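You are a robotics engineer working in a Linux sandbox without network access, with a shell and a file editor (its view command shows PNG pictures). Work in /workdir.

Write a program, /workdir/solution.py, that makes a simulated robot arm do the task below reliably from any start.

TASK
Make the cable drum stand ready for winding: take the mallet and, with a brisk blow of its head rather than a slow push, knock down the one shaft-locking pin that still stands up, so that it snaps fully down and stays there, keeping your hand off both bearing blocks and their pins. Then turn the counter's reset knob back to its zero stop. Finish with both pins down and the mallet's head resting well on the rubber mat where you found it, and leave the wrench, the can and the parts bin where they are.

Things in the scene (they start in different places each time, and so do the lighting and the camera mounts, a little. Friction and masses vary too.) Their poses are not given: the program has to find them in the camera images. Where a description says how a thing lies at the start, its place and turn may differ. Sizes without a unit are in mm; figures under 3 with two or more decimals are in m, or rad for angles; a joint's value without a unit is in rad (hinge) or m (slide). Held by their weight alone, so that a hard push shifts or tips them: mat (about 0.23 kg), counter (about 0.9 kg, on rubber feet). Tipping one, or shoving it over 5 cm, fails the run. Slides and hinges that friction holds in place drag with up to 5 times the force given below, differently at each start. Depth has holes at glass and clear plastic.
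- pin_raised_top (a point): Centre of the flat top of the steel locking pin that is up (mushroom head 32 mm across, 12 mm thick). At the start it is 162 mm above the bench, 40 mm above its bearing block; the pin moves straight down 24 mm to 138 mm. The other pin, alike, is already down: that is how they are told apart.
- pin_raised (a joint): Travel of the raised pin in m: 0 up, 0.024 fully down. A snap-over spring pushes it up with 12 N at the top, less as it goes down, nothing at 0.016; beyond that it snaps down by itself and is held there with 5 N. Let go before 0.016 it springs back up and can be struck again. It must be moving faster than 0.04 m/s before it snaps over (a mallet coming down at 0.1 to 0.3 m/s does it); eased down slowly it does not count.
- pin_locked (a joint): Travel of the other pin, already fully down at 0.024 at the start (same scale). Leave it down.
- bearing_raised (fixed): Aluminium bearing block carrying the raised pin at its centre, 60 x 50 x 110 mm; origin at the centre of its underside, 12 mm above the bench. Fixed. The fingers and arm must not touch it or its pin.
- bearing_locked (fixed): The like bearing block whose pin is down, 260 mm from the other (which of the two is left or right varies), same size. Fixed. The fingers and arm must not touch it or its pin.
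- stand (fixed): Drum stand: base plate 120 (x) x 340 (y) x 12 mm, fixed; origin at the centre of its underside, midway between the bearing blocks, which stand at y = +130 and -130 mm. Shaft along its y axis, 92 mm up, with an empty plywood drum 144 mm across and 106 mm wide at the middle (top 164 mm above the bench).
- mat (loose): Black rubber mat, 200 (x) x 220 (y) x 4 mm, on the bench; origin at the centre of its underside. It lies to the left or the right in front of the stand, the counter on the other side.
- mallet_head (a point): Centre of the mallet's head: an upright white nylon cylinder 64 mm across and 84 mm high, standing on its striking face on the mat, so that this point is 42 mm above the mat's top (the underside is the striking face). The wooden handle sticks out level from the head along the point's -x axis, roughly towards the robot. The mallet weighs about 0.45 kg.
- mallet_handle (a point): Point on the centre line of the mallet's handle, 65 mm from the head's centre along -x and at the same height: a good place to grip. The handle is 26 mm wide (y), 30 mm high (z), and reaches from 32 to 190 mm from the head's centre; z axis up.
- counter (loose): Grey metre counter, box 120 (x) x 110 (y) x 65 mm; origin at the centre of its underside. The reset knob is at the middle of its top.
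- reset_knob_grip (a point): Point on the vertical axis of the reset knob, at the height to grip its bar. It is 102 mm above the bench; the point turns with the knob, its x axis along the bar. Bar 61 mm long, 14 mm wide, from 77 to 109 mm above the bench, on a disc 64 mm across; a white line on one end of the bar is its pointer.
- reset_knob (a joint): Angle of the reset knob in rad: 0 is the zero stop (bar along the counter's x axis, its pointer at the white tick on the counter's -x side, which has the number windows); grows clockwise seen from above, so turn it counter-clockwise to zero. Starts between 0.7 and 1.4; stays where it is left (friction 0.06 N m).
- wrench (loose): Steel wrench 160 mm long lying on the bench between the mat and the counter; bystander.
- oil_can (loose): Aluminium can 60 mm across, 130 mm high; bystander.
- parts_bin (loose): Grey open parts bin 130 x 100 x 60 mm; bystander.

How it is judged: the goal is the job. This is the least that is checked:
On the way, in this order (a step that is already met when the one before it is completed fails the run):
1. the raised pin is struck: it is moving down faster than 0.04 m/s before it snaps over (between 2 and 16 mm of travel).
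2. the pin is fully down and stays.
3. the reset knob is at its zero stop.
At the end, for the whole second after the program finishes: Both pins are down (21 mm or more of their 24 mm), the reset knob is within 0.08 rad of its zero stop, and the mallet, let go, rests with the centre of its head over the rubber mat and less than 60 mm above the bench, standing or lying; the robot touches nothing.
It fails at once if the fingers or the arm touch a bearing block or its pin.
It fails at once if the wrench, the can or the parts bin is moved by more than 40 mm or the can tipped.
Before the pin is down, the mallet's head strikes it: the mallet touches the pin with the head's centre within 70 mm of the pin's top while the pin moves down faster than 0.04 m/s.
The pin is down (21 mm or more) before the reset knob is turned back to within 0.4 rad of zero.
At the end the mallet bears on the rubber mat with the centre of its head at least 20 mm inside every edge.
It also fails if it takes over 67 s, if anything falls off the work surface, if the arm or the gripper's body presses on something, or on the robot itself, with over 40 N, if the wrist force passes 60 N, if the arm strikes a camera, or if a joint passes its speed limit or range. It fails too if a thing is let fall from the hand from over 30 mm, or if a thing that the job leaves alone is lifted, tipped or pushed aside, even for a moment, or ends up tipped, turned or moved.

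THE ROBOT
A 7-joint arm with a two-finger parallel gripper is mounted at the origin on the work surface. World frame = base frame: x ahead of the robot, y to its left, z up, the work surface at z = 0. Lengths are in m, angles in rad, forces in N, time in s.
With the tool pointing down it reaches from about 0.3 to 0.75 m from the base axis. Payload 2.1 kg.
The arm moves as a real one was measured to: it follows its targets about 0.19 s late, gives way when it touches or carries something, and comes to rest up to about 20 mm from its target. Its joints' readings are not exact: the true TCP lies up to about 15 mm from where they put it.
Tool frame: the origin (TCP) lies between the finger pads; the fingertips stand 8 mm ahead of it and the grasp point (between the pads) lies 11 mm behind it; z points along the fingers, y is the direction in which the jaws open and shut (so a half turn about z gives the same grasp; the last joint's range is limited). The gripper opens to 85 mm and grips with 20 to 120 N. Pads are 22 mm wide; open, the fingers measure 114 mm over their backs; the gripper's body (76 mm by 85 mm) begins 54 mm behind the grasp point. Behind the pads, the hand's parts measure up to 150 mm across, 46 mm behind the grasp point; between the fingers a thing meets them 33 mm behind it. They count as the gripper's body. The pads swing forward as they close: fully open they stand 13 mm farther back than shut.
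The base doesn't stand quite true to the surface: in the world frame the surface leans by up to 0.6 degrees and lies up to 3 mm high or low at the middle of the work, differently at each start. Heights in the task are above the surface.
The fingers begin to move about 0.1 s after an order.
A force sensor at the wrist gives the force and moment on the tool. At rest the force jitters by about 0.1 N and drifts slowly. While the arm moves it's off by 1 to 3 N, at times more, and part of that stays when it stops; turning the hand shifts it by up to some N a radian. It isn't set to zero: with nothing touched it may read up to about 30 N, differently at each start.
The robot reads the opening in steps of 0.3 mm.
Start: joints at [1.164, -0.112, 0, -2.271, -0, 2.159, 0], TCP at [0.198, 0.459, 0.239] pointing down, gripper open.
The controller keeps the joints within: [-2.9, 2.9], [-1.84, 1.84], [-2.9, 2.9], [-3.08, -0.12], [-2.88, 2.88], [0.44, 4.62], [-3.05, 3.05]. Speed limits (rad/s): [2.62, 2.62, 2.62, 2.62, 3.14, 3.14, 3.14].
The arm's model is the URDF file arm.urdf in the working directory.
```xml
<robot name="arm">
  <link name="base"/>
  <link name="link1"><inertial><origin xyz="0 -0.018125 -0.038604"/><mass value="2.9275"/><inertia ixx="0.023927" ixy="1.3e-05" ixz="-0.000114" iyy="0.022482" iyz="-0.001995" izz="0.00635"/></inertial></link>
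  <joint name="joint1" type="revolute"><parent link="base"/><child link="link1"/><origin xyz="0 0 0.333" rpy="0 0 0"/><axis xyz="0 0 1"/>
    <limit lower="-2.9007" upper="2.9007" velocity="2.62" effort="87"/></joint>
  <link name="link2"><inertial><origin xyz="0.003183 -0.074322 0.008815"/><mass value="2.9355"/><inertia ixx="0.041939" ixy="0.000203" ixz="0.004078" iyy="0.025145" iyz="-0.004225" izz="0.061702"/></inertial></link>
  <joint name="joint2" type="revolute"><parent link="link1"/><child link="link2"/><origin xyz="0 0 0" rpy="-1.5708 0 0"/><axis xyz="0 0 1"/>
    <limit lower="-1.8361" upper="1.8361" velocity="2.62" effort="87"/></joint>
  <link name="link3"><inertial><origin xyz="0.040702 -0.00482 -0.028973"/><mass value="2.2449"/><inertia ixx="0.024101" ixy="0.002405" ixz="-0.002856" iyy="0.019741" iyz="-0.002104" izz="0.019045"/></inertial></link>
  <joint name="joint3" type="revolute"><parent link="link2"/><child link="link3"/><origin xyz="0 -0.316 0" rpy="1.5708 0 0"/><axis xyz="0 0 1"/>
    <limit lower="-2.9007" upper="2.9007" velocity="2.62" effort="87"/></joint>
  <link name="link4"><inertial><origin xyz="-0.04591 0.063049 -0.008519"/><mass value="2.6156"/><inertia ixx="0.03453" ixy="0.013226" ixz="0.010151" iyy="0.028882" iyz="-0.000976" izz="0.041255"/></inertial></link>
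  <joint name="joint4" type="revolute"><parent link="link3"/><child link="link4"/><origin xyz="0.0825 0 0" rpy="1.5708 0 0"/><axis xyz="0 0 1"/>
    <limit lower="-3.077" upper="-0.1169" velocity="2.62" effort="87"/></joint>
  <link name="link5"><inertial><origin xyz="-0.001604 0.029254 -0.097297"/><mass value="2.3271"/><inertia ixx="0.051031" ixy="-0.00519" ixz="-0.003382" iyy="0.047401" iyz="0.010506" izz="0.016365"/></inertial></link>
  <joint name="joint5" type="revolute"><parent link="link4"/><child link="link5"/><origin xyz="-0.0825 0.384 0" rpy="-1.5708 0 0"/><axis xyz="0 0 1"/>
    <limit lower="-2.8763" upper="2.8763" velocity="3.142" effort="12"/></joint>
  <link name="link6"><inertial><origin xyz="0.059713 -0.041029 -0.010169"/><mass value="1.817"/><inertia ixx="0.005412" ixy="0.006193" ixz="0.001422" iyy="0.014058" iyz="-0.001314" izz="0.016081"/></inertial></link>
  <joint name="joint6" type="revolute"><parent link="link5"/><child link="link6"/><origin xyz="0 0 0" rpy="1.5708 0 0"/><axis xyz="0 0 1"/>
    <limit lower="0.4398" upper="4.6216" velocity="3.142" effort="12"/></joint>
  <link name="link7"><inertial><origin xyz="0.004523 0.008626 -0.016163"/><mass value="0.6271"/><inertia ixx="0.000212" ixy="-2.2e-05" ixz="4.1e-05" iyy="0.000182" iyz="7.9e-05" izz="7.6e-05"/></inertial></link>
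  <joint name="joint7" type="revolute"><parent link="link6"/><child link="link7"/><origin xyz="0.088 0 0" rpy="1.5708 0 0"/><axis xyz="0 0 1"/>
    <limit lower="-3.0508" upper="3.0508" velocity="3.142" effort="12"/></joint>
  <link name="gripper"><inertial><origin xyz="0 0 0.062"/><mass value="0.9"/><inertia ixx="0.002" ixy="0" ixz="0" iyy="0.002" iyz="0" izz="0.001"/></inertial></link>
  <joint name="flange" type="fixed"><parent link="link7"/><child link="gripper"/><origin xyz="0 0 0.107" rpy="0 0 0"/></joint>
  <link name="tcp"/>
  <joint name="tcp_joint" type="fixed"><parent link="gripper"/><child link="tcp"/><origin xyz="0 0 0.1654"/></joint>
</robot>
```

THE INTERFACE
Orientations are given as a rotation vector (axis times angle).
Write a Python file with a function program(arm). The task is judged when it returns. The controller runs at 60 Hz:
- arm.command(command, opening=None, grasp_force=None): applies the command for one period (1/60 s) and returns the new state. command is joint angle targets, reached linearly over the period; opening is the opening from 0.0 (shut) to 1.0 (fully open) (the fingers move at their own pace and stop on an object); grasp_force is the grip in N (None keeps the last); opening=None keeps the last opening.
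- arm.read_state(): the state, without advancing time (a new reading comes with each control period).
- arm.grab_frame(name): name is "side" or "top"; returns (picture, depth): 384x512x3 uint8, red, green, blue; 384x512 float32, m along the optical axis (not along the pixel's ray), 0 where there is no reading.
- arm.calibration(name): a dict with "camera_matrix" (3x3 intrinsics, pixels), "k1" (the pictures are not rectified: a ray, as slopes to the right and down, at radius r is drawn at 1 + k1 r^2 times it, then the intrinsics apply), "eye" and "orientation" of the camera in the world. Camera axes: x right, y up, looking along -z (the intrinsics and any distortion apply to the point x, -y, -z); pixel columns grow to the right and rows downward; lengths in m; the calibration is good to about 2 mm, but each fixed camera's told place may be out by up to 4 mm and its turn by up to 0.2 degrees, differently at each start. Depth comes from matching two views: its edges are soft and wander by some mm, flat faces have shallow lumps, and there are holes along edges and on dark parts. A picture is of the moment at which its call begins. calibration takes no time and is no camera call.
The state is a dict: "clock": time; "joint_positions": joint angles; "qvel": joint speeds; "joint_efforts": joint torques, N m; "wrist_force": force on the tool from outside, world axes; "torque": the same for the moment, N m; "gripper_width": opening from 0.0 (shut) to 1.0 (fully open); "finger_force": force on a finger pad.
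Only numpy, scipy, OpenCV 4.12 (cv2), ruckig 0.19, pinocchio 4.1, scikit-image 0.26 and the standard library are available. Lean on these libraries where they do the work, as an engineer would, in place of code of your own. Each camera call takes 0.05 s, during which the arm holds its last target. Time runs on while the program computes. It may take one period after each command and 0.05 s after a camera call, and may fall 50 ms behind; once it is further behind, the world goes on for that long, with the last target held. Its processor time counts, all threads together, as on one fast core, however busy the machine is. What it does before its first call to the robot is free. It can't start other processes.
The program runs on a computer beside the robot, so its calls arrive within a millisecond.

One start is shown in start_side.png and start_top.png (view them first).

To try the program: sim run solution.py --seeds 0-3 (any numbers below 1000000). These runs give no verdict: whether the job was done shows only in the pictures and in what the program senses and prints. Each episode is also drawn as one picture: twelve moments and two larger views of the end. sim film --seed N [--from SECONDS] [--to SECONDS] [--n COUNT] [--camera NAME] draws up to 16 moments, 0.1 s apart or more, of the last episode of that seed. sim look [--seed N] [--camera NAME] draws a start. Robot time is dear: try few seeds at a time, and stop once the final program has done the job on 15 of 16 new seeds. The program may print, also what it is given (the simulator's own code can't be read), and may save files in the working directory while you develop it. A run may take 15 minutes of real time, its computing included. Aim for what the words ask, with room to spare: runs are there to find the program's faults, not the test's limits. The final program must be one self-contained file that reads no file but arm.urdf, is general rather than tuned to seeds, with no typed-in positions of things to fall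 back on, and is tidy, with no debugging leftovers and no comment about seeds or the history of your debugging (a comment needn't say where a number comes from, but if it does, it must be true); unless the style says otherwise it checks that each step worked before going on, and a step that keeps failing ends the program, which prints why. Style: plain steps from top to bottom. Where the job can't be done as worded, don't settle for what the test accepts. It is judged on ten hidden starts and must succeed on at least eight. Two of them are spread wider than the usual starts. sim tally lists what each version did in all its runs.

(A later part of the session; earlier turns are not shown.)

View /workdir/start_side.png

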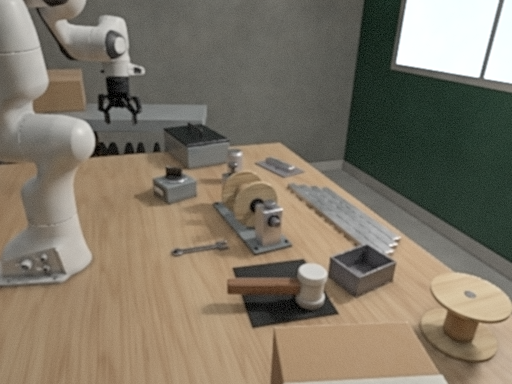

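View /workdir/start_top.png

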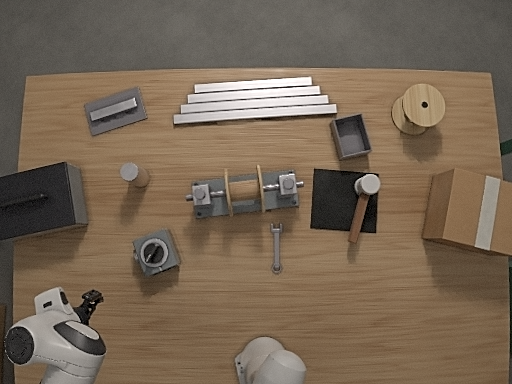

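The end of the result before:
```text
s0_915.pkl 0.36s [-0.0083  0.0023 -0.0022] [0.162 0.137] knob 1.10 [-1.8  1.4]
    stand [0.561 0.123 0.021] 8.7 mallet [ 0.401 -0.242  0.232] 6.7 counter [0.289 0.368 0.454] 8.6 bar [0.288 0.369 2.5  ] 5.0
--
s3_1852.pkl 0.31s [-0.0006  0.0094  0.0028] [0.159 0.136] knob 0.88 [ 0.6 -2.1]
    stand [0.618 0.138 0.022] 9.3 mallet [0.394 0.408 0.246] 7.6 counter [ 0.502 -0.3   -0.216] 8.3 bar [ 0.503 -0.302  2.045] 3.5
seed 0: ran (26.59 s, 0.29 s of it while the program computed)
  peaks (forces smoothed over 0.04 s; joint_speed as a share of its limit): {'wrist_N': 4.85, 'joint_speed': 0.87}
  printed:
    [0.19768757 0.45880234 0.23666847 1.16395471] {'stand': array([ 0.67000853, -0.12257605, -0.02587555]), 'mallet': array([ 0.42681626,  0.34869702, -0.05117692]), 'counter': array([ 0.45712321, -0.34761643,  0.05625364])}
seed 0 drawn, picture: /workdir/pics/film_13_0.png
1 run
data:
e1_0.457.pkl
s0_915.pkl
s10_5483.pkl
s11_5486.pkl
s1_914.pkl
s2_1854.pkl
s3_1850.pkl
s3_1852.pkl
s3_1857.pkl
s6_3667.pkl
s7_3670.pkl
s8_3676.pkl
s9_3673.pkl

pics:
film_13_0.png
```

```bash
cd /workdir; cat > a1.py <<'E'
import pickle,numpy as np,cv2
try:
    import matplotlib;print('mpl')
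except Exception as e:print(e)
d=pickle.load(open('data/e1_0.457.pkl','rb'));L=d['log']
np.set_printoptions(suppress=True,linewidth=200,precision=1)
for i in list(range(0,len(L)-480,15))+list(range(len(L)-480,len(L),4)):
    r=L[i];print('%.2f'%r[0],r[1:5]*1000,(r[5:9]-r[1:5])*1000,r[9:12],r[12:15]*100,'%.2f'%r[15],(r[23:30]-r[16:23])*1000)
cv2.imwrite('t.png',np.vstack([np.hstack([cv2.resize(np.mean([f[0] for f in s[n]],0).astype('u1')[...,::-1],None,fx=1.7,fy=1.7,interpolation=cv2.INTER_CUBIC) for n in('top','side')]) for s in d['shots']]))
E
python a1.py
```

View /workdir/t.png

```text
No module named 'matplotlib'
0.51 [ 197.7  458.8  236.7 1163.9] [-0.   0.   0.   0.1] [  4.2   8.3 -13.9] [ 20.5 -26.3  -9.7] 1.00 [ 0.1  3.6  0.   5.3  0.1 -6.8 -0.1]
0.76 [ 208.7  424.7  237.2 1135.9] [-11.1  32.5  -2.3  27. ] [  3.2   8.7 -13.1] [ 27.2 -21.4  -8.8] 1.00 [ 49.3  82.4  -0.5  86.3   0.  -12.8  21.8]
1.01 [ 256.5  276.1  239.7 1013.5] [-35.8 135.2 -12.7  86.9] [  2.8  12.3 -14.8] [ 53.5 -10.2  -9.6] 1.00 [257.2 328.2  -1.2 277.2   0.   18.4 169.2]
1.26 [332.8  38.8 243.6 818.1] [-32.2 199.   -9.5 144.9] [  5.8   9.  -14.5] [ 22.3 -48.4  -9.5] 1.00 [572.9 218.5 -24.7 145.9  -0.   34.3 406.2]
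1.51 [ 406.9 -191.4  247.4  628.6] [-45.7 223.5   3.  270.4] [  4.4   8.8 -14.8] [ 11.7 -14.3  -8.6] 1.00 [ 565.1 -306.   -51.5 -256.    -0.   -33.1  251.2]
1.76 [ 449.5 -323.9  249.6  519.5] [-29.9 134.4  22.6 127.3] [  5.3   7.3 -12.9] [ -0.3 -23.7  -7.5] 1.00 [ 222.8 -345.1  -24.7 -335.5   -0.    52.    72.7]
2.01 [ 457.1 -347.6  250.   500. ] [-16.5   6.7  -1.3  -4.8] [  5.1   4.  -14.4] [-18.4 -12.9  -7.2] 1.00 [  19.   -71.1  -27.3 -101.8   -0.    62.9   -3.2]
2.26 [ 457.1 -347.6  250.   500. ] [ -1.7  -4.4 -16.3  -4.2] [  4.9   8.4 -14.2] [ 13.1 -17.9  -6. ] 1.00 [  9.8  14.7 -17.5 -26.4   0.   48.5  -3.4]
2.51 [ 457.1 -347.6  250.   500. ] [  2.   -3.  -11.3   1.7] [  4.3   8.1 -14. ] [ 11.4 -16.   -6.6] 1.00 [  9.8  14.2 -11.6 -13.9  -0.   37.5  -3.4]
2.76 [ 457.1 -347.6  250.   500. ] [  2.   -2.9 -11.2   1.7] [  4.5   8.2 -14.1] [ 12.1 -15.9  -6.5] 1.00 [  9.8  14.3 -11.6 -13.5  -0.1  36.7  -3.4]
3.01 [ 457.1 -347.6  243.6  500. ] [ 2.  -2.9 -4.8  1.7] [  4.5   8.1 -13.8] [ 11.4 -16.1  -6.6] 0.83 [  9.8   8.3 -11.6  -4.2  -0.   21.2  -3.4]
3.26 [ 457.1 -347.6  210.6  500. ] [ 0.3 -1.7 24.1  1.5] [  4.7   8.3 -12.8] [ 11.9 -16.1  -6.8] 0.39 [  9.7 -23.8 -11.6  34.   -0.  -56.8  -3.3]
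3.51 [ 457.1 -347.6  172.8  500. ] [-2.  -0.  28.5  1.7] [  4.9   8.4 -14.2] [ 10.5 -18.5  -7.3] 0.00 [  9.7 -35.9 -11.5  33.6  -0.  -79.6  -3.4]
3.76 [ 457.1 -347.6  160.   500. ] [-2.7  0.4  2.3  1.9] [  4.7   8.1 -14.4] [  9.4 -19.9  -7.5] 0.00 [  9.7   1.1 -11.6  12.9  -0.1 -30.   -3.4]
4.01 [ 457.1 -347.6  160.   500. ] [-2.2 -0.  -6.2  1.9] [  4.6   8.4 -13.7] [  8.5 -21.7  -6.4] 0.00 [  9.7  16.2 -11.6   9.7  -0.  -12.6  -3.4]
4.26 [ 457.1 -347.6  160.   500. ] [-2.  -0.2 -6.1  2. ] [  4.6   8.2 -13.9] [  9.5 -19.7  -7.7] 0.00 [  9.7  16.2 -11.5   9.7  -0.1 -11.4  -3.4]
4.51 [ 457.1 -347.6  160.   500. ] [-2.  -0.2 -6.1  1.9] [  4.5   8.2 -13.9] [  9.7 -20.   -7.1] 0.00 [  9.8  16.2 -11.6   9.7  -0.1 -11.4  -3.4]
5.06 [ 457.1 -347.6  160.   511.5] [-2.  -0.2 -6.2 -9.6] [  4.5   8.3 -13.9] [  9.8 -19.6  -7.4] 0.10 [  9.8  16.3 -11.6   9.7   0.  -11.4   8.1]
5.31 [ 457.1 -347.6  160.   635. ] [  -1.9   -0.2   -6.1 -114.2] [  4.6   8.  -14.1] [  9.5 -19.9  -7.1] 0.53 [  9.7  16.2 -11.5   9.7  -0.1 -11.4 112.8]
5.56 [ 457.1 -347.6  160.   896.7] [  -1.9   -0.1   -6.1 -220.6] [  4.6   8.3 -13.3] [  9.7 -21.4  -7.6] 0.60 [  9.8  16.2 -11.4   9.7  -0.  -11.4 219.2]
5.81 [ 457.1 -347.6  160.  1201.6] [  -1.9   -0.1   -6.2 -252.8] [  4.7   8.4 -13.6] [ 10.1 -23.7  -9.3] 0.60 [  9.8  16.2 -11.5   9.7  -0.  -11.4 251.4]
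6.06 [ 457.1 -347.6  160.  1423.6] [  -1.9   -0.1   -6.1 -190.6] [  4.4   8.5 -13.7] [ 11.4 -26.1  -9.9] 0.60 [  9.8  16.2 -11.4   9.7  -0.1 -11.4 189.2]
6.31 [ 457.1 -347.6  160.  1498.4] [ -1.9  -0.2  -6.1 -81.6] [  3.7   8.2 -13.9] [ 12.3 -27.3 -10.1] 0.60 [  9.7  16.2 -11.5   9.7  -0.1 -11.4  80. ]
6.56 [ 457.1 -347.6  160.  1500. ] [ -1.9  -0.2  -6.1 -28.4] [  3.9   8.1 -13.8] [ 12.5 -27.1 -10.2] 0.60 [  9.8  16.2 -11.5   9.7  -0.  -11.3  26.9]
6.81 [ 457.1 -347.6  160.  1500. ] [ -1.9  -0.2  -6.1 -22.2] [  4.1   8.3 -13.7] [ 12.7 -26.9 -10.6] 0.60 [  9.7  16.3 -11.5   9.7  -0.1 -11.3  20.6]
7.06 [ 457.1 -347.6  160.  1500. ] [ -1.9  -0.2  -6.1 -21.4] [  4.1   8.5 -13.8] [ 12.4 -27.  -10.5] 0.60 [  9.8  16.2 -11.5   9.7  -0.1 -11.3  20. ]
7.61 [ 457.1 -347.6  161.2 1500. ] [ -1.9  -0.2  -7.3 -21.4] [  4.1   8.4 -13.7] [ 13.  -27.5 -10.4] 0.60 [  9.7  18.  -11.5   8.8  -0.   -8.6  19.9]
7.86 [ 457.1 -347.6  183.5 1500. ] [ -1.7  -0.3 -28.9 -21.2] [  4.1   8.4 -14.2] [ 13.3 -26.5  -9.8] 0.60 [  9.7  48.8 -11.4 -10.7  -0.   42.9  19.8]
8.11 [ 457.1 -347.6  224.  1500. ] [  1.6  -2.7 -47.4 -21.1] [  4.    8.2 -14.2] [ 14.4 -25.2 -10.1] 0.60 [  9.7  68.3 -11.4 -38.8  -0.1 105.5  19.6]
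8.36 [ 457.1 -347.6  248.3 1500. ] [  2.5  -3.3 -27.7 -21.3] [  3.9   7.3 -13. ] [ 14.8 -25.   -9.6] 0.60 [  9.8  35.7 -11.5 -29.2  -0.   70.8  19.6]
8.61 [ 457.1 -346.2  250.2 1493.7] [  1.7  -4.1  -8.5 -14.9] [  4.    8.1 -13.3] [ 15.5 -23.4  -8.9] 0.60 [  7.8  11.8 -11.4  -9.9  -0.1  32.3  11.3]
8.86 [ 456.4 -313.6  254.9 1353.4] [  2.5 -34.  -13.3 118.1] [  3.6   7.5 -14.4] [  7.1 -21.5  -9.2] 0.60 [ -37.1   72.7   -9.    55.7   -0.    22.3 -164.2]
9.11 [ 454.7 -230.5  266.8  994.8] [ 11.  -79.5 -21.8 290. ] [  3.3   6.3 -14. ] [ -3.3 -23.7  -9.9] 0.60 [-111.5  168.6   -6.6  144.4   -0.1   20.7 -408. ]
9.36 [ 452.5 -123.9  282.2  534.8] [ 20.7 -87.5 -21.1 416.7] [  4.8   8.3 -13.6] [  7.1 -26.3  -9.2] 0.60 [-155.1  171.6    2.2  131.4   -0.    32.3 -569.6]
9.61 [450.8 -38.1 294.5 164.2] [ 18.6 -59.5 -13.9 462.4] [  6.3   8.6 -11.9] [ 20.  -22.3  -7.8] 0.60 [-130.9   95.7   10.7   59.4   -0.    34.1 -582.9]
9.86 [450.   -2.1 299.7   9.2] [ 11.5 -19.5  -7.5 231.6] [  3.7   8.9 -13.6] [ 25.4 -14.6  -5.1] 0.60 [ -53.2   38.4   11.8   16.    -0.1   27.8 -273.4]
10.11 [449.6   1.5 299.8  -0.2] [ 9.7 -1.1 -5.3 49.5] [  4.7   8.6 -13.7] [ 20.6 -16.   -3.1] 0.61 [-13.6  28.2  11.8  11.3   0.   24.1 -51.7]
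10.36 [441.4  34.4 295.1  -5. ] [ 16.5 -31.5  -2.3  25.5] [  4.9   6.2 -13.6] [  3.7 -17.2  -3.3] 0.99 [-80.8  46.1  10.1  36.8  -0.   13.  -96.7]
10.61 [420.3 118.6 283.2 -17.2] [ 26.4 -69.6   3.1  26.6] [  5.3   5.6 -13.8] [  3.1 -23.4  -3.1] 1.00 [-174.4   45.     9.4   52.6   -0.   -17.7 -192. ]
10.86 [393.3 226.5 267.8 -32.9] [ 25.3 -80.5   8.4  31.9] [  4.5   6.9 -14.1] [ 16.4 -21.8  -3.3] 1.00 [-195.5  -27.8    9.4   -0.6   -0.1  -44.1 -218.5]
11.11 [371.5 313.5 255.5 -45.6] [ 10.  -64.    7.9  33. ] [  4.2   7.7 -14.3] [ 24.1 -12.   -3.6] 1.00 [-130.9  -98.1   10.1  -79.4   -0.   -21.  -154.2]
11.36 [362.4 349.9 250.3 -50.9] [ -3.6 -29.1  -0.5  28.5] [  3.9   8.6 -13.9] [ 28.9 -12.3  -2.7] 1.00 [-47.9 -63.3  10.1 -69.9  -0.    2.9 -66.4]
11.61 [361.9 352.  250.  -51.2] [-5.5 -6.  -6.4 23.5] [  4.3   8.4 -14. ] [ 26.1 -16.6  -2.3] 1.00 [-10.9  -9.6  10.2 -25.8  -0.    5.9 -24.3]
11.86 [361.9 352.  250.  -51.2] [-3.  -5.  -6.  20.7] [  4.7   8.  -13.6] [ 19.7 -18.9  -2.7] 1.00 [-10.8  -4.    8.1 -18.6   0.    5.9 -23.5]
12.11 [361.9 352.  250.  -51.2] [-2.8 -5.  -5.8 20.5] [  4.8   7.8 -13.8] [ 19.5 -18.   -2.3] 1.00 [-10.8  -4.    7.9 -18.2  -0.1   5.9 -23.5]
12.36 [361.9 352.  249.7 -51.2] [-2.8 -4.9 -5.5 20.7] [  4.8   7.8 -14. ] [ 19.2 -17.6  -2.9] 1.00 [-10.8  -4.3   7.9 -17.7  -0.    5.2 -23.6]
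12.61 [361.9 352.  231.4 -51.2] [-2.8 -4.9 12.2 20.6] [  4.5   7.9 -13.3] [ 17.8 -16.4  -3.1] 1.00 [-10.8 -23.7   7.9   8.6  -0.  -41.1 -23.5]
12.86 [361.9 352.  187.6 -51.2] [ 0.1 -2.1 36.4 20.7] [  4.4   8.  -13. ] [ 19.6 -18.2  -2.5] 1.00 [-10.8 -52.    8.   42.8   0.  -99.6 -23.6]
13.11 [361.9 352.  154.6 -51.2] [-0.2 -2.2 21.9 20.7] [  4.8   8.4 -14.3] [ 20.2 -18.2  -2.5] 1.00 [-10.8 -35.9   7.9  23.6  -0.  -69.7 -23.5]
13.36 [361.9 352.  150.  -51.2] [-0.6 -2.5 -3.4 20.6] [  4.8   7.9 -14.7] [ 21.2 -18.7  -2.5] 1.00 [-10.8  10.5   7.9   7.8  -0.  -15.1 -23.6]
13.61 [361.9 352.  150.  -51.2] [ 0.  -1.9 -5.4 20.6] [  4.6   8.1 -13.8] [ 21.2 -17.7  -2.2] 1.00 [-10.8  15.5   7.9   7.8  -0.1  -8.4 -23.5]
13.86 [361.9 352.  150.  -51.2] [ 0.1 -1.9 -5.4 20.6] [  4.4   7.9 -13.8] [ 21.4 -18.5  -2.9] 1.00 [-10.8  15.5   7.9   7.7  -0.   -8.1 -23.6]
14.41 [361.9 352.  150.  -51.2] [ 0.1 -1.9 -5.4 20.6] [  4.4   8.1 -13.7] [ 21.3 -18.4  -2.3] 1.00 [-10.9  15.5   7.9   7.8  -0.   -8.  -23.5]
14.66 [361.9 352.  168.3 -44.9] [  0.1  -1.8 -23.5  14.3] [  4.3   7.9 -14.1] [ 20.9 -18.3  -2.5] 1.00 [-10.8  47.6   7.9  -6.9   0.   38.9 -17.3]
14.91 [361.9 352.  229.7 -24. ] [  3.3   1.2 -65.6  -6.5] [  3.9   7.4 -15.9] [ 19.1 -17.4  -2.5] 1.00 [-10.8 107.3   7.9 -58.2  -0.  162.3   3.6]
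15.16 [361.9 352.  287.   -4.4] [  5.7   3.5 -55.  -25.9] [  4.1   8.7 -13.7] [ 19.3 -17.8  -2.4] 1.00 [-10.6  70.7   7.9 -68.8  -0.1 143.2  23.2]
15.41 [361.9 352.  300.    0. ] [  4.    2.5 -11.5 -24.3] [  4.6   7.5 -11.6] [ 15.5 -13.7  -3. ] 1.00 [ -9.7   8.7   7.9 -24.9  -0.   51.3  22.4]
15.66 [369.9 337.1 300.    0. ] [ -5.   16.1  -4.9 -20.5] [  4.7   8.1 -14.1] [ 19.1 -12.9  -3.4] 1.00 [22.7 13.7  7.6 -1.8 -0.1 31.6 50.7]
15.91 [404.5 272.3 300.    0. ] [-25.6  62.9  -6.  -14.8] [  4.1  10.3 -14.2] [32.1 -5.9 -3.5] 1.00 [129.7  52.2   2.   37.6  -0.   24.1 146.5]
16.16 [459.9 168.7 300.    0. ] [-31.5  88.4  -8.2 -17.1] [  4.5   9.  -13.7] [ 26.6 -15.   -2.6] 1.00 [195.7  32.4  -6.9  12.1  -0.   24.3 205.9]
16.41 [513.6  68.2 300.    0. ] [-33.4  71.3  -7.2 -22.5] [  4.    6.5 -13.2] [ 10.6 -18.2  -3.3] 1.00 [167.8 -53.8 -17.6 -79.3  -0.   31.5 173. ]
16.66 [544.5  10.4 300.    0. ] [-26.   33.5  -3.8 -24.7] [  4.6   6.7 -13.1] [  2.5 -15.3  -3. ] 1.00 [  85.   -83.   -19.9 -109.5   -0.    43.6   89.9]
16.91 [550.   0. 300.   0.] [ -5.7   1.4  -6.9 -23.7] [  5.6   6.7 -13.8] [  4.2 -17.7  -2.6] 1.00 [ 22.5 -26.9 -19.9 -54.3  -0.   46.5  26.3]
17.16 [550.   0. 300.   0.] [  0.1  -0.7  -8.5 -20.3] [  4.7   8.1 -13.6] [ 14.8 -14.5  -2.2] 1.00 [ 16.5  -5.7 -17.8 -32.7  -0.1  42.4  18.9]
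17.31 [550.   0. 300.   0.] [  0.4   0.2  -7.7 -18.6] [  4.5   8.  -13.8] [ 14.9 -13.6  -2.6] 1.00 [ 16.5  -5.7 -16.2 -30.5  -0.   40.4  18.9]
17.38 [550.   0. 300.   0.] [  0.4   0.3  -7.5 -18.5] [  4.7   7.8 -13.8] [ 14.6 -13.1  -3. ] 1.00 [ 16.5  -5.7 -16.1 -30.1  -0.1  40.1  18.9]
17.44 [550.   0. 300.   0.] [  0.5   0.3  -7.4 -18.5] [  4.6   7.9 -13.8] [ 14.4 -13.3  -2.8] 1.00 [ 16.5  -5.8 -16.1 -29.9  -0.   39.9  18.9]
17.51 [550.   0. 300.   0.] [  0.5   0.3  -7.4 -18.4] [  4.6   7.7 -13.8] [ 14.  -13.3  -2.1] 1.00 [ 16.5  -5.7 -16.1 -29.9  -0.   39.9  18.9]
17.57 [550.   0. 300.   0.] [  0.4   0.3  -7.4 -18.5] [  4.5   7.8 -13.7] [ 13.2 -12.7  -2.6] 1.00 [ 16.5  -5.7 -16.1 -29.8  -0.   39.8  18.9]
17.64 [550.   0. 300.   0.] [  0.4   0.3  -7.4 -18.4] [  4.7   7.8 -13.7] [ 13.9 -13.2  -2.3] 1.00 [ 16.5  -5.7 -16.  -29.9  -0.   39.8  18.9]
17.71 [550.   0. 300.   0.] [  0.4   0.2  -7.4 -18.5] [  4.5   7.7 -13.8] [ 14.4 -12.5  -2.4] 1.00 [ 16.5  -5.7 -16.  -29.9  -0.   39.7  18.9]
17.77 [550.    0.  297.9   0. ] [  0.4   0.3  -5.3 -18.5] [  4.8   7.9 -13.7] [ 13.9 -13.   -3. ] 1.00 [ 16.5  -7.  -16.1 -26.   -0.   34.5  18.9]
17.84 [550.    0.  290.2   0. ] [  0.4   0.3   2.3 -18.4] [  4.6   8.  -13.8] [ 13.9 -12.9  -2.5] 1.00 [ 16.5 -12.  -16.1 -12.   -0.   15.6  18.9]
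17.91 [550.    0.  277.4   0. ] [  0.4   0.2  14.9 -18.5] [  4.5   8.  -13.4] [ 13.6 -12.6  -2.6] 1.00 [ 16.5 -20.8 -16.   10.3  -0.  -16.   18.9]
17.98 [550.    0.  262.6   0. ] [  0.2   0.2  28.  -18.4] [  4.4   8.3 -12.2] [ 13.6 -15.2  -2.8] 1.00 [ 16.5 -30.2 -16.1  34.3  -0.  -52.6  18.9]
18.04 [550.    0.  249.8   0. ] [ -0.6   0.3  35.9 -18.4] [  4.4   7.9 -12. ] [ 14.4 -12.9  -3.3] 1.00 [ 16.6 -35.9 -16.1  50.1  -0.  -80.7  18.9]
18.11 [550.    0.  242.1   0. ] [ -0.6   0.3  34.4 -18.4] [  4.4   8.1 -12.6] [ 13.8 -15.3  -2.7] 1.00 [ 16.5 -33.8 -16.1  49.8  -0.1 -82.3  18.9]
18.18 [550.   0. 240.   0.] [ -0.5   0.2  24.3 -18.5] [  4.5   7.5 -14. ] [ 14.8 -16.9  -3. ] 1.00 [ 16.5 -23.  -16.1  37.1  -0.1 -62.3  18.9]
18.24 [550.   0. 240.   0.] [ -0.8   0.2  11.4 -18.5] [  3.9   7.2 -15.2] [ 14.1 -18.   -2.8] 1.00 [ 16.5  -8.2 -16.1  22.3  -0.  -38.3  18.9]
18.31 [550.   0. 240.   0.] [ -1.2   0.2   1.1 -18.5] [  4.7   7.7 -14.8] [ 14.2 -17.9  -3. ] 1.00 [ 16.5   5.1 -16.   12.6  -0.  -21.3  18.9]
18.38 [550.   0. 240.   0.] [ -1.3   0.2  -5.2 -18.4] [  4.9   8.2 -14.5] [ 15.4 -18.4  -3. ] 1.00 [ 16.5  14.5 -16.    8.2  -0.  -11.9  18.9]
18.44 [550.   0. 240.   0.] [ -1.1   0.1  -7.8 -18.5] [  4.9   8.1 -14.5] [ 14.6 -21.9  -3.2] 1.00 [ 16.5  19.  -16.1   7.5  -0.   -8.5  18.9]
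18.51 [550.   0. 240.   0.] [ -0.8   0.2  -7.9 -18.5] [  4.6   8.1 -13.2] [ 15.  -21.5  -3.9] 1.00 [ 16.5  19.4 -16.1   7.6  -0.   -7.5  18.9]
18.57 [550.   0. 240.   0.] [ -0.6   0.2  -7.7 -18.4] [  4.6   7.9 -13.5] [ 14.3 -19.9  -3.1] 1.00 [ 16.6  19.3 -16.1   7.5  -0.   -6.5  18.9]
18.64 [550.   0. 240.   0.] [ -0.4   0.2  -7.7 -18.4] [  4.5   7.9 -13.5] [ 14.5 -19.2  -4.2] 1.00 [ 16.5  19.4 -16.    7.6  -0.1  -6.   18.9]
18.71 [550.   0. 240.   0.] [ -0.4   0.2  -7.7 -18.4] [  4.7   8.  -13.6] [ 14.8 -19.8  -3.4] 1.00 [ 16.5  19.4 -16.    7.6  -0.   -5.8  18.9]
18.77 [550.   0. 240.   0.] [ -0.4   0.2  -7.7 -18.4] [  4.6   7.9 -13.7] [ 14.9 -19.7  -3.5] 1.00 [ 16.6  19.3 -16.1   7.6  -0.   -5.7  18.9]
18.84 [550.   0. 240.   0.] [ -0.4   0.2  -7.7 -18.4] [  4.5   7.9 -13.9] [ 14.9 -19.1  -3.1] 1.00 [ 16.5  19.3 -16.    7.5  -0.1  -5.7  18.9]
18.91 [550.   0. 240.   0.] [ -0.4   0.2  -7.7 -18.4] [  4.7   7.9 -13.6] [ 14.6 -19.8  -3.6] 1.00 [ 16.5  19.3 -16.1   7.5  -0.   -5.8  18.9]
18.98 [550.   0. 240.   0.] [ -0.3   0.1  -7.7 -18.5] [  4.5   7.8 -13.7] [ 14.2 -19.6  -4.2] 1.00 [ 16.5  19.3 -16.1   7.6  -0.   -5.7  18.9]
19.04 [550.    0.  240.5   0. ] [ -0.4   0.2  -8.2 -18.5] [  4.6   7.9 -13.7] [ 14.3 -19.4  -3.7] 1.00 [ 16.5  19.8 -16.1   6.8  -0.   -4.5  19. ]
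19.11 [550.    0.  245.2   0. ] [ -0.3   0.2 -12.9 -18.4] [  4.7   7.8 -13.5] [ 15.1 -19.5  -3.1] 1.00 [ 16.5  24.7 -16.    0.2  -0.    7.   18.9]
19.18 [550.    0.  255.7   0. ] [ -0.4   0.2 -23.4 -18.4] [  4.6   8.1 -13.8] [ 14.4 -19.   -3.9] 1.00 [ 16.5  34.8 -16.1 -15.4  -0.   32.8  18.9]
19.24 [550.   0. 270.   0.] [ -0.    0.2 -36.8 -18.5] [  4.1   8.1 -14.6] [ 14.9 -16.4  -3.4] 1.00 [ 16.5  46.3 -16.  -37.5  -0.1  67.9  18.9]
19.31 [550.    0.  284.3   0. ] [  1.7   0.1 -47.5 -18.5] [  4.1   7.8 -15.3] [ 14.7 -19.1  -3.2] 1.00 [ 16.5  53.8 -16.1 -57.8  -0.1 102.4  18.9]
19.38 [550.    0.  294.8   0. ] [  3.3   0.2 -50.5 -18.4] [  4.3   7.7 -15.9] [ 14.8 -18.2  -3.3] 1.00 [ 16.5  54.4 -16.  -65.8  -0.  115.9  18.9]
19.44 [550.    0.  299.5   0. ] [  4.3   0.2 -43.9 -18.4] [  4.5   8.4 -14.9] [ 15.2 -17.4  -2.5] 1.00 [ 16.5  47.4 -16.  -57.2  -0.  103.4  18.9]
19.51 [550.   0. 300.   0.] [  5.2   0.2 -31.1 -18.5] [  5.1   7.6 -13.2] [ 14.3 -17.4  -3.2] 1.00 [ 16.5  35.6 -16.1 -39.   -0.   77.7  18.9]
19.57 [550.   0. 300.   0.] [  5.7   0.2 -19.1 -18.4] [  5.1   7.8 -12.4] [ 14.1 -16.5  -2.7] 1.00 [ 16.5  23.3 -16.1 -23.6  -0.1  55.6  18.9]
19.64 [550.   0. 300.   0.] [  5.6   0.2 -10.4 -18.5] [  4.6   8.5 -12.2] [ 13.8 -14.5  -2.6] 1.00 [ 16.5  13.  -16.1 -14.9  -0.   41.8  18.9]
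19.71 [550.   0. 300.   0.] [  5.1   0.3  -6.1 -18.4] [  4.3   7.9 -12.4] [ 14.3 -12.2  -2.3] 1.00 [ 16.5   6.6 -16.1 -11.9  -0.1  35.2  18.9]
19.77 [550.   0. 300.   0.] [  4.7   0.3  -5.  -18.4] [  4.3   8.  -13.1] [ 14.2 -11.3  -2.5] 1.00 [ 16.5   4.3 -16.  -11.8  -0.   33.1  18.9]
19.84 [550.   0. 300.   0.] [  4.4   0.2  -5.2 -18.5] [  4.6   8.  -14.1] [ 14.7 -12.5  -2.6] 1.00 [ 16.5   4.4 -16.1 -11.9  -0.   32.1  18.9]
19.91 [550.   0. 300.   0.] [  4.2   0.3  -5.2 -18.4] [  4.7   7.9 -13.9] [ 14.2 -13.9  -3.2] 1.00 [ 16.5   4.4 -16.  -11.8  -0.1  31.4  18.9]
19.98 [550.   0. 300.   0.] [  4.1   0.3  -5.3 -18.3] [  4.7   7.8 -13.8] [ 14.3 -13.9  -2.7] 1.00 [ 16.5   4.4 -16.  -11.8  -0.1  31.   18.9]
20.04 [550.   0. 300.   0.] [  4.1   0.3  -5.3 -18.4] [  4.6   8.  -13.6] [ 14.9 -13.4  -3. ] 1.00 [ 16.5   4.5 -16.1 -11.8  -0.   30.9  18.9]
20.11 [550.   0. 300.   0.] [  4.1   0.3  -5.3 -18.5] [  4.8   7.9 -13.7] [ 14.3 -13.6  -2.6] 1.00 [ 16.6   4.5 -16.1 -11.8  -0.   30.9  18.9]
20.18 [550.   0. 300.   0.] [  4.    0.3  -5.3 -18.4] [  4.9   8.  -13.5] [ 14.  -13.5  -3.2] 1.00 [ 16.5   4.4 -16.  -11.8  -0.   30.8  18.9]
20.24 [550.   0. 300.   0.] [  4.    0.3  -5.3 -18.4] [  4.7   8.  -13.6] [ 14.1 -14.   -3. ] 1.00 [ 16.5   4.5 -16.  -11.8  -0.   30.8  18.9]
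20.31 [550.1   0.  300.    0. ] [  4.    0.3  -5.3 -18.4] [  4.6   8.2 -13.7] [ 14.1 -13.7  -2.8] 1.00 [ 16.5   4.2 -16.1 -12.1   0.   30.8  18.9]
20.38 [551.9   0.  300.    0. ] [  2.1   0.3  -5.3 -18.4] [  4.7   7.9 -13.7] [ 15.1 -13.4  -2.6] 1.00 [ 16.5  -1.3 -16.  -18.8  -0.   32.   18.9]
20.44 [552.   0. 300.   0.] [  2.1   0.2  -5.3 -18.5] [  4.8   8.1 -13.7] [ 14.2 -14.1  -2.7] 1.00 [ 16.5  -1.5 -16.1 -19.   -0.   32.   18.9]
20.51 [552.   0. 300.   0.] [  2.    0.3  -5.3 -18.4] [  4.8   8.1 -13.8] [ 14.7 -13.6  -2.6] 1.00 [ 16.5  -1.5 -16.1 -19.   -0.   32.   18.9]
20.57 [552.   0. 300.   0.] [  2.    0.3  -5.3 -18.4] [  4.8   8.  -13.7] [ 14.  -13.7  -2.5] 1.00 [ 16.5  -1.6 -16.  -19.   -0.   32.   18.9]
20.64 [552.   0. 300.   0.] [  2.    0.3  -5.3 -18.3] [  4.8   7.8 -13.7] [ 14.4 -13.7  -3.2] 1.00 [ 16.6  -1.6 -16.  -19.   -0.1  32.   18.9]
20.71 [552.   0. 300.   0.] [  2.    0.2  -5.3 -18.5] [  4.7   8.2 -13.8] [ 14.5 -13.5  -2.7] 1.00 [ 16.5  -1.5 -16.1 -19.1   0.   32.   18.8]
20.77 [552.   0. 300.   0.] [  2.    0.3  -5.3 -18.4] [  4.6   8.  -13.8] [ 14.7 -13.5  -2.9] 1.00 [ 16.5  -1.5 -16.1 -19.   -0.   32.   18.9]
20.84 [553.   0. 300.   0.] [  1.    0.2  -5.3 -18.5] [  4.8   7.9 -13.7] [ 14.5 -13.7  -2.6] 1.00 [ 16.5  -4.6 -16.1 -22.7  -0.   32.6  18.9]
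20.91 [554.   0. 300.   0.] [  0.    0.3  -5.3 -18.4] [  4.7   8.1 -13.7] [ 15.  -13.6  -3. ] 1.00 [ 16.5  -7.6 -16.  -26.3  -0.   33.2  18.9]
20.98 [554.   0. 300.   0.] [  0.    0.3  -5.3 -18.4] [  4.7   8.  -13.8] [ 14.8 -13.7  -3.2] 1.00 [ 16.5  -7.5 -16.  -26.3  -0.1  33.2  18.9]
21.04 [554.   0. 300.   0.] [  0.    0.2  -5.4 -18.5] [  4.6   8.  -13.6] [ 14.1 -13.9  -3.4] 1.00 [ 16.5  -7.4 -16.1 -26.3  -0.1  33.3  18.9]
21.11 [554.   0. 300.   0.] [  0.    0.3  -5.5 -18.4] [  4.8   7.9 -13.6] [ 14.4 -14.2  -2.9] 1.00 [ 16.5  -7.2 -16.1 -26.3  -0.   33.3  18.9]
21.18 [554.   0. 300.   0.] [  0.    0.2  -5.6 -18.5] [  4.6   8.  -13.6] [ 14.7 -13.1  -2.6] 1.00 [ 16.4  -7.  -16.  -26.3   0.   33.2  18.9]
21.24 [554.   0. 300.   0.] [ -0.    0.3  -5.7 -18.4] [  4.7   8.  -13.7] [ 14.7 -13.2  -3. ] 1.00 [ 16.5  -6.8 -16.  -26.3  -0.   33.2  18.9]
21.31 [554.1   0.  300.    0. ] [ -0.1   0.3  -5.7 -18.4] [  4.6   8.  -13.9] [ 14.7 -14.2  -2.9] 1.00 [ 16.6  -7.  -16.1 -26.6  -0.   33.3  18.9]
21.38 [555.9   0.  300.    0. ] [ -1.9   0.3  -5.7 -18.4] [  4.7   8.  -13.5] [ 14.5 -13.3  -2.5] 1.00 [ 16.5 -12.6 -16.  -33.4  -0.1  34.5  18.9]
21.44 [556.   0. 300.   0.] [ -2.    0.3  -5.8 -18.4] [  4.6   8.1 -13.5] [ 14.7 -13.1  -2.9] 1.00 [ 16.5 -12.7 -16.  -33.6  -0.1  34.5  18.9]
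21.51 [556.   0. 300.   0.] [ -2.    0.3  -5.9 -18.4] [  4.5   8.2 -13.8] [ 14.8 -13.2  -3. ] 1.00 [ 16.5 -12.4 -16.1 -33.4  -0.   34.5  18.9]
21.57 [556.   0. 300.   0.] [ -1.9   0.3  -6.1 -18.4] [  4.8   8.2 -13.8] [ 15.3 -13.9  -2.8] 1.00 [ 16.5 -11.7 -16.  -33.2  -0.   34.5  18.9]
21.64 [556.   0. 300.   0.] [ -1.8   0.3  -6.3 -18.4] [  4.7   8.2 -13.8] [ 14.1 -14.   -2.8] 1.00 [ 16.5 -11.1 -16.  -32.8  -0.   34.5  18.9]
21.71 [556.   0. 300.   0.] [ -1.7   0.3  -6.4 -18.4] [  4.7   8.1 -13.9] [ 14.4 -14.2  -2.6] 1.00 [ 16.5 -10.7 -16.  -32.6  -0.   34.5  18.9]
21.77 [556.   0. 300.   0.] [ -1.7   0.3  -6.5 -18.4] [  4.7   8.  -13.8] [ 15.2 -14.   -2.4] 1.00 [ 16.5 -10.4 -16.  -32.4  -0.   34.5  18.9]
21.84 [557.   0. 300.   0.] [ -2.6   0.3  -6.5 -18.5] [  4.8   8.1 -13.7] [ 14.4 -13.9  -2.9] 1.00 [ 16.5 -13.2 -16.  -35.9  -0.   35.2  18.9]
21.91 [558.   0. 300.   0.] [ -3.6   0.2  -6.5 -18.5] [  4.6   8.1 -13.7] [ 14.7 -13.9  -2.3] 1.00 [ 16.5 -16.2 -16.1 -39.5  -0.1  35.8  18.9]
21.98 [558.   0. 300.   0.] [ -3.3   0.3  -6.4 -18.5] [  4.6   8.1 -13.5] [ 14.6 -12.8  -2.9] 1.00 [ 16.5 -15.6 -16.  -38.5  -0.   35.8  19. ]
22.04 [558.   0. 300.   0.] [ -2.7   0.3  -6.2 -18.4] [  4.6   8.1 -13.6] [ 14.3 -13.9  -2.5] 1.00 [ 16.5 -14.3 -16.  -36.7  -0.   35.8  18.9]
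22.11 [558.   0. 300.   0.] [ -2.1   0.2  -6.2 -18.5] [  4.8   8.  -13.7] [ 15.2 -13.7  -2.4] 1.00 [ 16.5 -12.9 -16.1 -35.1  -0.   35.9  18.9]
22.18 [558.   0. 300.   0.] [ -1.8   0.3  -6.3 -18.4] [  4.6   8.  -13.7] [ 14.3 -14.5  -2.8] 1.00 [ 16.5 -11.8 -16.  -33.9  -0.1  35.8  18.9]
22.24 [558.   0. 300.   0.] [ -1.6   0.2  -6.4 -18.4] [  4.6   8.1 -13.8] [ 14.7 -13.3  -2.8] 1.00 [ 16.5 -11.  -16.  -33.2  -0.1  35.9  18.9]
22.31 [558.1   0.  300.    0. ] [ -1.5   0.2  -6.5 -18.5] [  4.7   8.1 -13.8] [ 14.9 -14.3  -2.5] 1.00 [ 16.5 -10.7 -16.1 -33.1  -0.   35.9  18.9]
22.38 [559.9   0.  300.    0. ] [ -3.3   0.3  -6.6 -18.4] [  4.8   8.2 -13.7] [ 14.8 -13.5  -3.4] 1.00 [ 16.5 -16.  -16.  -39.7  -0.   37.1  18.9]
22.44 [560.   0. 300.   0.] [ -3.2   0.2  -6.5 -18.4] [  4.5   8.2 -13.8] [ 14.9 -12.9  -2.8] 1.00 [ 16.5 -16.  -16.1 -39.6  -0.1  37.2  18.9]
22.51 [560.   0. 300.   0.] [ -2.7   0.2  -6.4 -18.5] [  4.6   8.2 -13.5] [ 14.5 -13.2  -2.6] 1.00 [ 16.5 -14.9 -16.1 -38.   -0.   37.2  18.9]
22.57 [560.   0. 300.   0.] [ -2.1   0.2  -6.3 -18.5] [  4.5   8.2 -13.6] [ 14.7 -13.5  -3. ] 1.00 [ 16.5 -13.5 -16.  -36.2  -0.   37.2  18.9]
22.64 [560.   0. 300.   0.] [ -1.7   0.2  -6.3 -18.5] [  4.6   8.  -13.7] [ 14.8 -13.6  -3.1] 1.00 [ 16.5 -12.3 -16.1 -34.8  -0.   37.1  18.9]
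22.71 [560.   0. 300.   0.] [ -1.4   0.3  -6.4 -18.4] [  4.9   8.1 -13.7] [ 13.9 -13.4  -3.1] 1.00 [ 16.6 -11.3 -16.1 -33.9  -0.   37.2  18.9]
22.77 [560.   0. 300.   0.] [ -1.3   0.2  -6.5 -18.5] [  4.7   7.9 -13.9] [ 14.4 -13.6  -3.1] 1.00 [ 16.5 -10.7 -16.1 -33.4  -0.1  37.2  18.9]
22.84 [560.   0. 299.   0.] [ -1.2   0.2  -5.6 -18.4] [  4.8   8.  -13.8] [ 14.6 -14.   -2.5] 1.00 [ 16.5 -11.  -16.  -31.3  -0.   34.7  18.9]
22.91 [560.   0. 298.   0.] [ -1.1   0.2  -4.6 -18.5] [  4.6   8.2 -13.7] [ 15.1 -13.8  -2. ] 1.00 [ 16.5 -11.4 -16.1 -29.3  -0.1  32.2  18.9]
22.98 [560.   0. 298.   0.] [ -1.2   0.3  -4.8 -18.4] [  4.6   8.2 -13.7] [ 15.1 -14.   -2.6] 1.00 [ 16.5 -11.  -16.  -29.3  -0.   32.2  18.8]
23.04 [560.   0. 298.   0.] [ -1.2   0.2  -5.2 -18.4] [  4.7   8.  -13.6] [ 14.5 -14.   -2.3] 1.00 [ 16.5 -10.4 -16.  -29.3  -0.1  32.2  18.9]
23.11 [560.   0. 298.   0.] [ -1.2   0.2  -5.6 -18.5] [  4.6   8.  -13.7] [ 14.6 -13.9  -2.7] 1.00 [ 16.5  -9.7 -16.1 -29.3  -0.   32.2  18.9]
23.18 [560.   0. 298.   0.] [ -1.3   0.2  -5.9 -18.4] [  4.5   8.1 -13.7] [ 14.8 -13.3  -2.7] 1.00 [ 16.5  -9.1 -16.1 -29.4  -0.1  32.3  18.9]
23.24 [560.   0. 298.   0.] [ -1.3   0.2  -6.1 -18.5] [  4.5   7.9 -13.7] [ 14.2 -13.6  -2.8] 1.00 [ 16.5  -8.7 -16.1 -29.3  -0.1  32.3  18.9]
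23.31 [560.    0.  297.9   0. ] [ -1.3   0.3  -6.2 -18.4] [  4.6   8.2 -13.7] [ 15.  -13.9  -2.2] 1.00 [ 16.5  -8.6 -16.  -29.2  -0.   32.1  18.9]
23.38 [560.    0.  296.1   0. ] [ -1.3   0.3  -4.3 -18.5] [  4.6   8.2 -13.8] [ 14.9 -13.9  -2.9] 1.00 [ 16.5  -9.7 -16.  -25.8  -0.   27.5  18.9]
23.44 [560.   0. 296.   0.] [ -1.3   0.2  -4.3 -18.5] [  4.5   8.2 -13.7] [ 14.7 -14.3  -2.6] 1.00 [ 16.5  -9.7 -16.1 -25.6  -0.   27.3  18.9]
23.51 [560.   0. 296.   0.] [ -1.3   0.3  -4.5 -18.4] [  4.6   8.2 -13.6] [ 14.9 -13.8  -2.6] 1.00 [ 16.5  -9.2 -16.  -25.6  -0.   27.3  18.9]
23.57 [560.   0. 296.   0.] [ -1.3   0.2  -4.9 -18.4] [  4.8   8.1 -13.6] [ 14.6 -14.2  -2.5] 1.00 [ 16.5  -8.5 -16.  -25.6  -0.   27.4  18.9]
23.64 [560.   0. 296.   0.] [ -1.3   0.2  -5.3 -18.5] [  4.6   8.  -13.7] [ 14.7 -14.2  -2.9] 1.00 [ 16.5  -7.8 -16.1 -25.6  -0.   27.4  18.9]
23.71 [560.   0. 296.   0.] [ -1.4   0.2  -5.5 -18.4] [  4.5   8.  -13.7] [ 14.3 -14.7  -2.4] 1.00 [ 16.5  -7.4 -16.  -25.6  -0.1  27.3  18.9]
23.77 [560.   0. 296.   0.] [ -1.4   0.2  -5.7 -18.4] [  4.7   8.  -13.6] [ 14.2 -14.1  -2.7] 1.00 [ 16.5  -7.2 -16.1 -25.6  -0.1  27.3  18.9]
23.84 [560.   0. 295.   0.] [ -1.4   0.2  -4.7 -18.5] [  4.7   7.9 -13.6] [ 14.7 -14.6  -3. ] 1.00 [ 16.5  -7.7 -16.1 -23.7  -0.1  24.8  18.9]
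23.91 [560.   0. 294.   0.] [ -1.4   0.2  -3.8 -18.5] [  4.7   7.8 -13.5] [ 14.1 -13.5  -3.1] 1.00 [ 16.5  -8.3 -16.1 -21.9  -0.   22.4  18.9]
23.98 [560.   0. 294.   0.] [ -1.4   0.2  -3.9 -18.4] [  4.6   7.8 -13.6] [ 14.5 -13.9  -2.7] 1.00 [ 16.5  -8.  -16.1 -22.   -0.1  22.4  18.9]
24.04 [560.   0. 294.   0.] [ -1.4   0.2  -4.2 -18.4] [  4.5   8.1 -13.8] [ 14.5 -14.1  -2.9] 1.00 [ 16.5  -7.5 -16.  -21.9  -0.   22.4  18.9]
24.11 [560.   0. 294.   0.] [ -1.5   0.2  -4.7 -18.4] [  4.8   8.2 -13.6] [ 14.3 -14.8  -3.1] 1.00 [ 16.5  -6.7 -16.  -22.   -0.   22.4  18.9]
24.18 [560.   0. 294.   0.] [ -1.5   0.2  -4.9 -18.5] [  4.7   8.1 -13.7] [ 14.4 -15.3  -2.9] 1.00 [ 16.5  -6.1 -16.1 -22.   -0.   22.4  18.9]
24.24 [560.   0. 294.   0.] [ -1.5   0.2  -5.2 -18.5] [  4.9   7.8 -13.7] [ 14.7 -15.1  -2.7] 1.00 [ 16.5  -5.7 -16.1 -21.9  -0.   22.4  18.9]
24.31 [560.    0.  293.9   0. ] [ -1.5   0.2  -5.2 -18.4] [  4.6   7.9 -13.8] [ 14.6 -15.3  -3.1] 1.00 [ 16.5  -5.7 -16.  -21.8  -0.1  22.2  18.9]
24.38 [560.    0.  292.1   0. ] [ -1.5   0.3  -3.4 -18.4] [  4.6   8.  -13.7] [ 14.9 -15.1  -3.6] 1.00 [ 16.6  -6.8 -16.1 -18.5  -0.   17.6  18.9]
24.44 [560.   0. 292.   0.] [ -1.5   0.2  -3.3 -18.4] [  4.6   7.9 -13.6] [ 14.2 -15.2  -2.9] 1.00 [ 16.5  -6.7 -16.  -18.3  -0.   17.5  18.9]
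24.51 [560.   0. 292.   0.] [ -1.5   0.2  -3.6 -18.4] [  4.6   7.7 -13.5] [ 14.3 -15.8  -3.3] 1.00 [ 16.5  -6.3 -16.1 -18.3  -0.   17.5  18.9]
24.57 [560.   0. 292.   0.] [ -1.6   0.2  -4.  -18.5] [  4.8   8.  -13.8] [ 14.5 -14.5  -3.2] 1.00 [ 16.5  -5.5 -16.1 -18.3   0.   17.5  18.9]
24.64 [560.   0. 292.   0.] [ -1.6   0.2  -4.3 -18.4] [  4.7   8.1 -13.8] [ 15.  -15.1  -2.5] 1.00 [ 16.5  -4.9 -16.  -18.3  -0.1  17.5  18.9]
24.71 [560.   0. 292.   0.] [ -1.6   0.2  -4.6 -18.5] [  4.6   8.  -13.8] [ 15.  -15.2  -3.3] 1.00 [ 16.5  -4.4 -16.1 -18.3  -0.   17.5  18.9]
24.77 [560.   0. 292.   0.] [ -1.6   0.2  -4.8 -18.4] [  4.5   8.1 -13.6] [ 15.2 -15.7  -3.1] 1.00 [ 16.5  -4.1 -16.1 -18.3  -0.   17.5  18.9]
24.84 [560.   0. 291.   0.] [ -1.6   0.2  -3.8 -18.5] [  4.8   8.2 -13.5] [ 15.2 -15.1  -2.9] 1.00 [ 16.5  -4.7 -16.1 -16.5   0.   15.1  18.9]
24.91 [560.   0. 290.   0.] [ -1.6   0.2  -2.8 -18.5] [  4.4   8.1 -13.6] [ 14.9 -14.7  -2.3] 1.00 [ 16.5  -5.4 -16.1 -14.7  -0.1  12.6  18.9]
24.98 [560.   0. 290.   0.] [ -1.7   0.2  -3.  -18.5] [  4.7   7.9 -13.5] [ 14.6 -15.9  -2.5] 1.00 [ 16.5  -5.1 -16.1 -14.8   0.   12.6  18.9]
25.04 [560.   0. 290.   0.] [ -1.7   0.2  -3.3 -18.4] [  4.6   7.9 -13.7] [ 14.2 -15.1  -2.9] 1.00 [ 16.5  -4.5 -16.1 -14.7  -0.   12.6  18.9]
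25.11 [560.   0. 290.   0.] [ -1.7   0.2  -3.7 -18.4] [  4.6   8.  -14. ] [ 14.9 -15.7  -3.1] 1.00 [ 16.5  -3.8 -16.1 -14.7  -0.   12.6  18.9]
25.18 [560.   0. 290.   0.] [ -1.7   0.3  -4.  -18.4] [  4.6   7.9 -13.7] [ 14.5 -15.4  -3.4] 1.00 [ 16.5  -3.2 -16.  -14.7  -0.   12.6  18.9]
25.24 [560.   0. 290.   0.] [ -1.7   0.2  -4.3 -18.4] [  4.7   7.9 -13.6] [ 14.5 -16.3  -2.8] 1.00 [ 16.5  -2.8 -16.1 -14.7  -0.   12.6  18.9]
```

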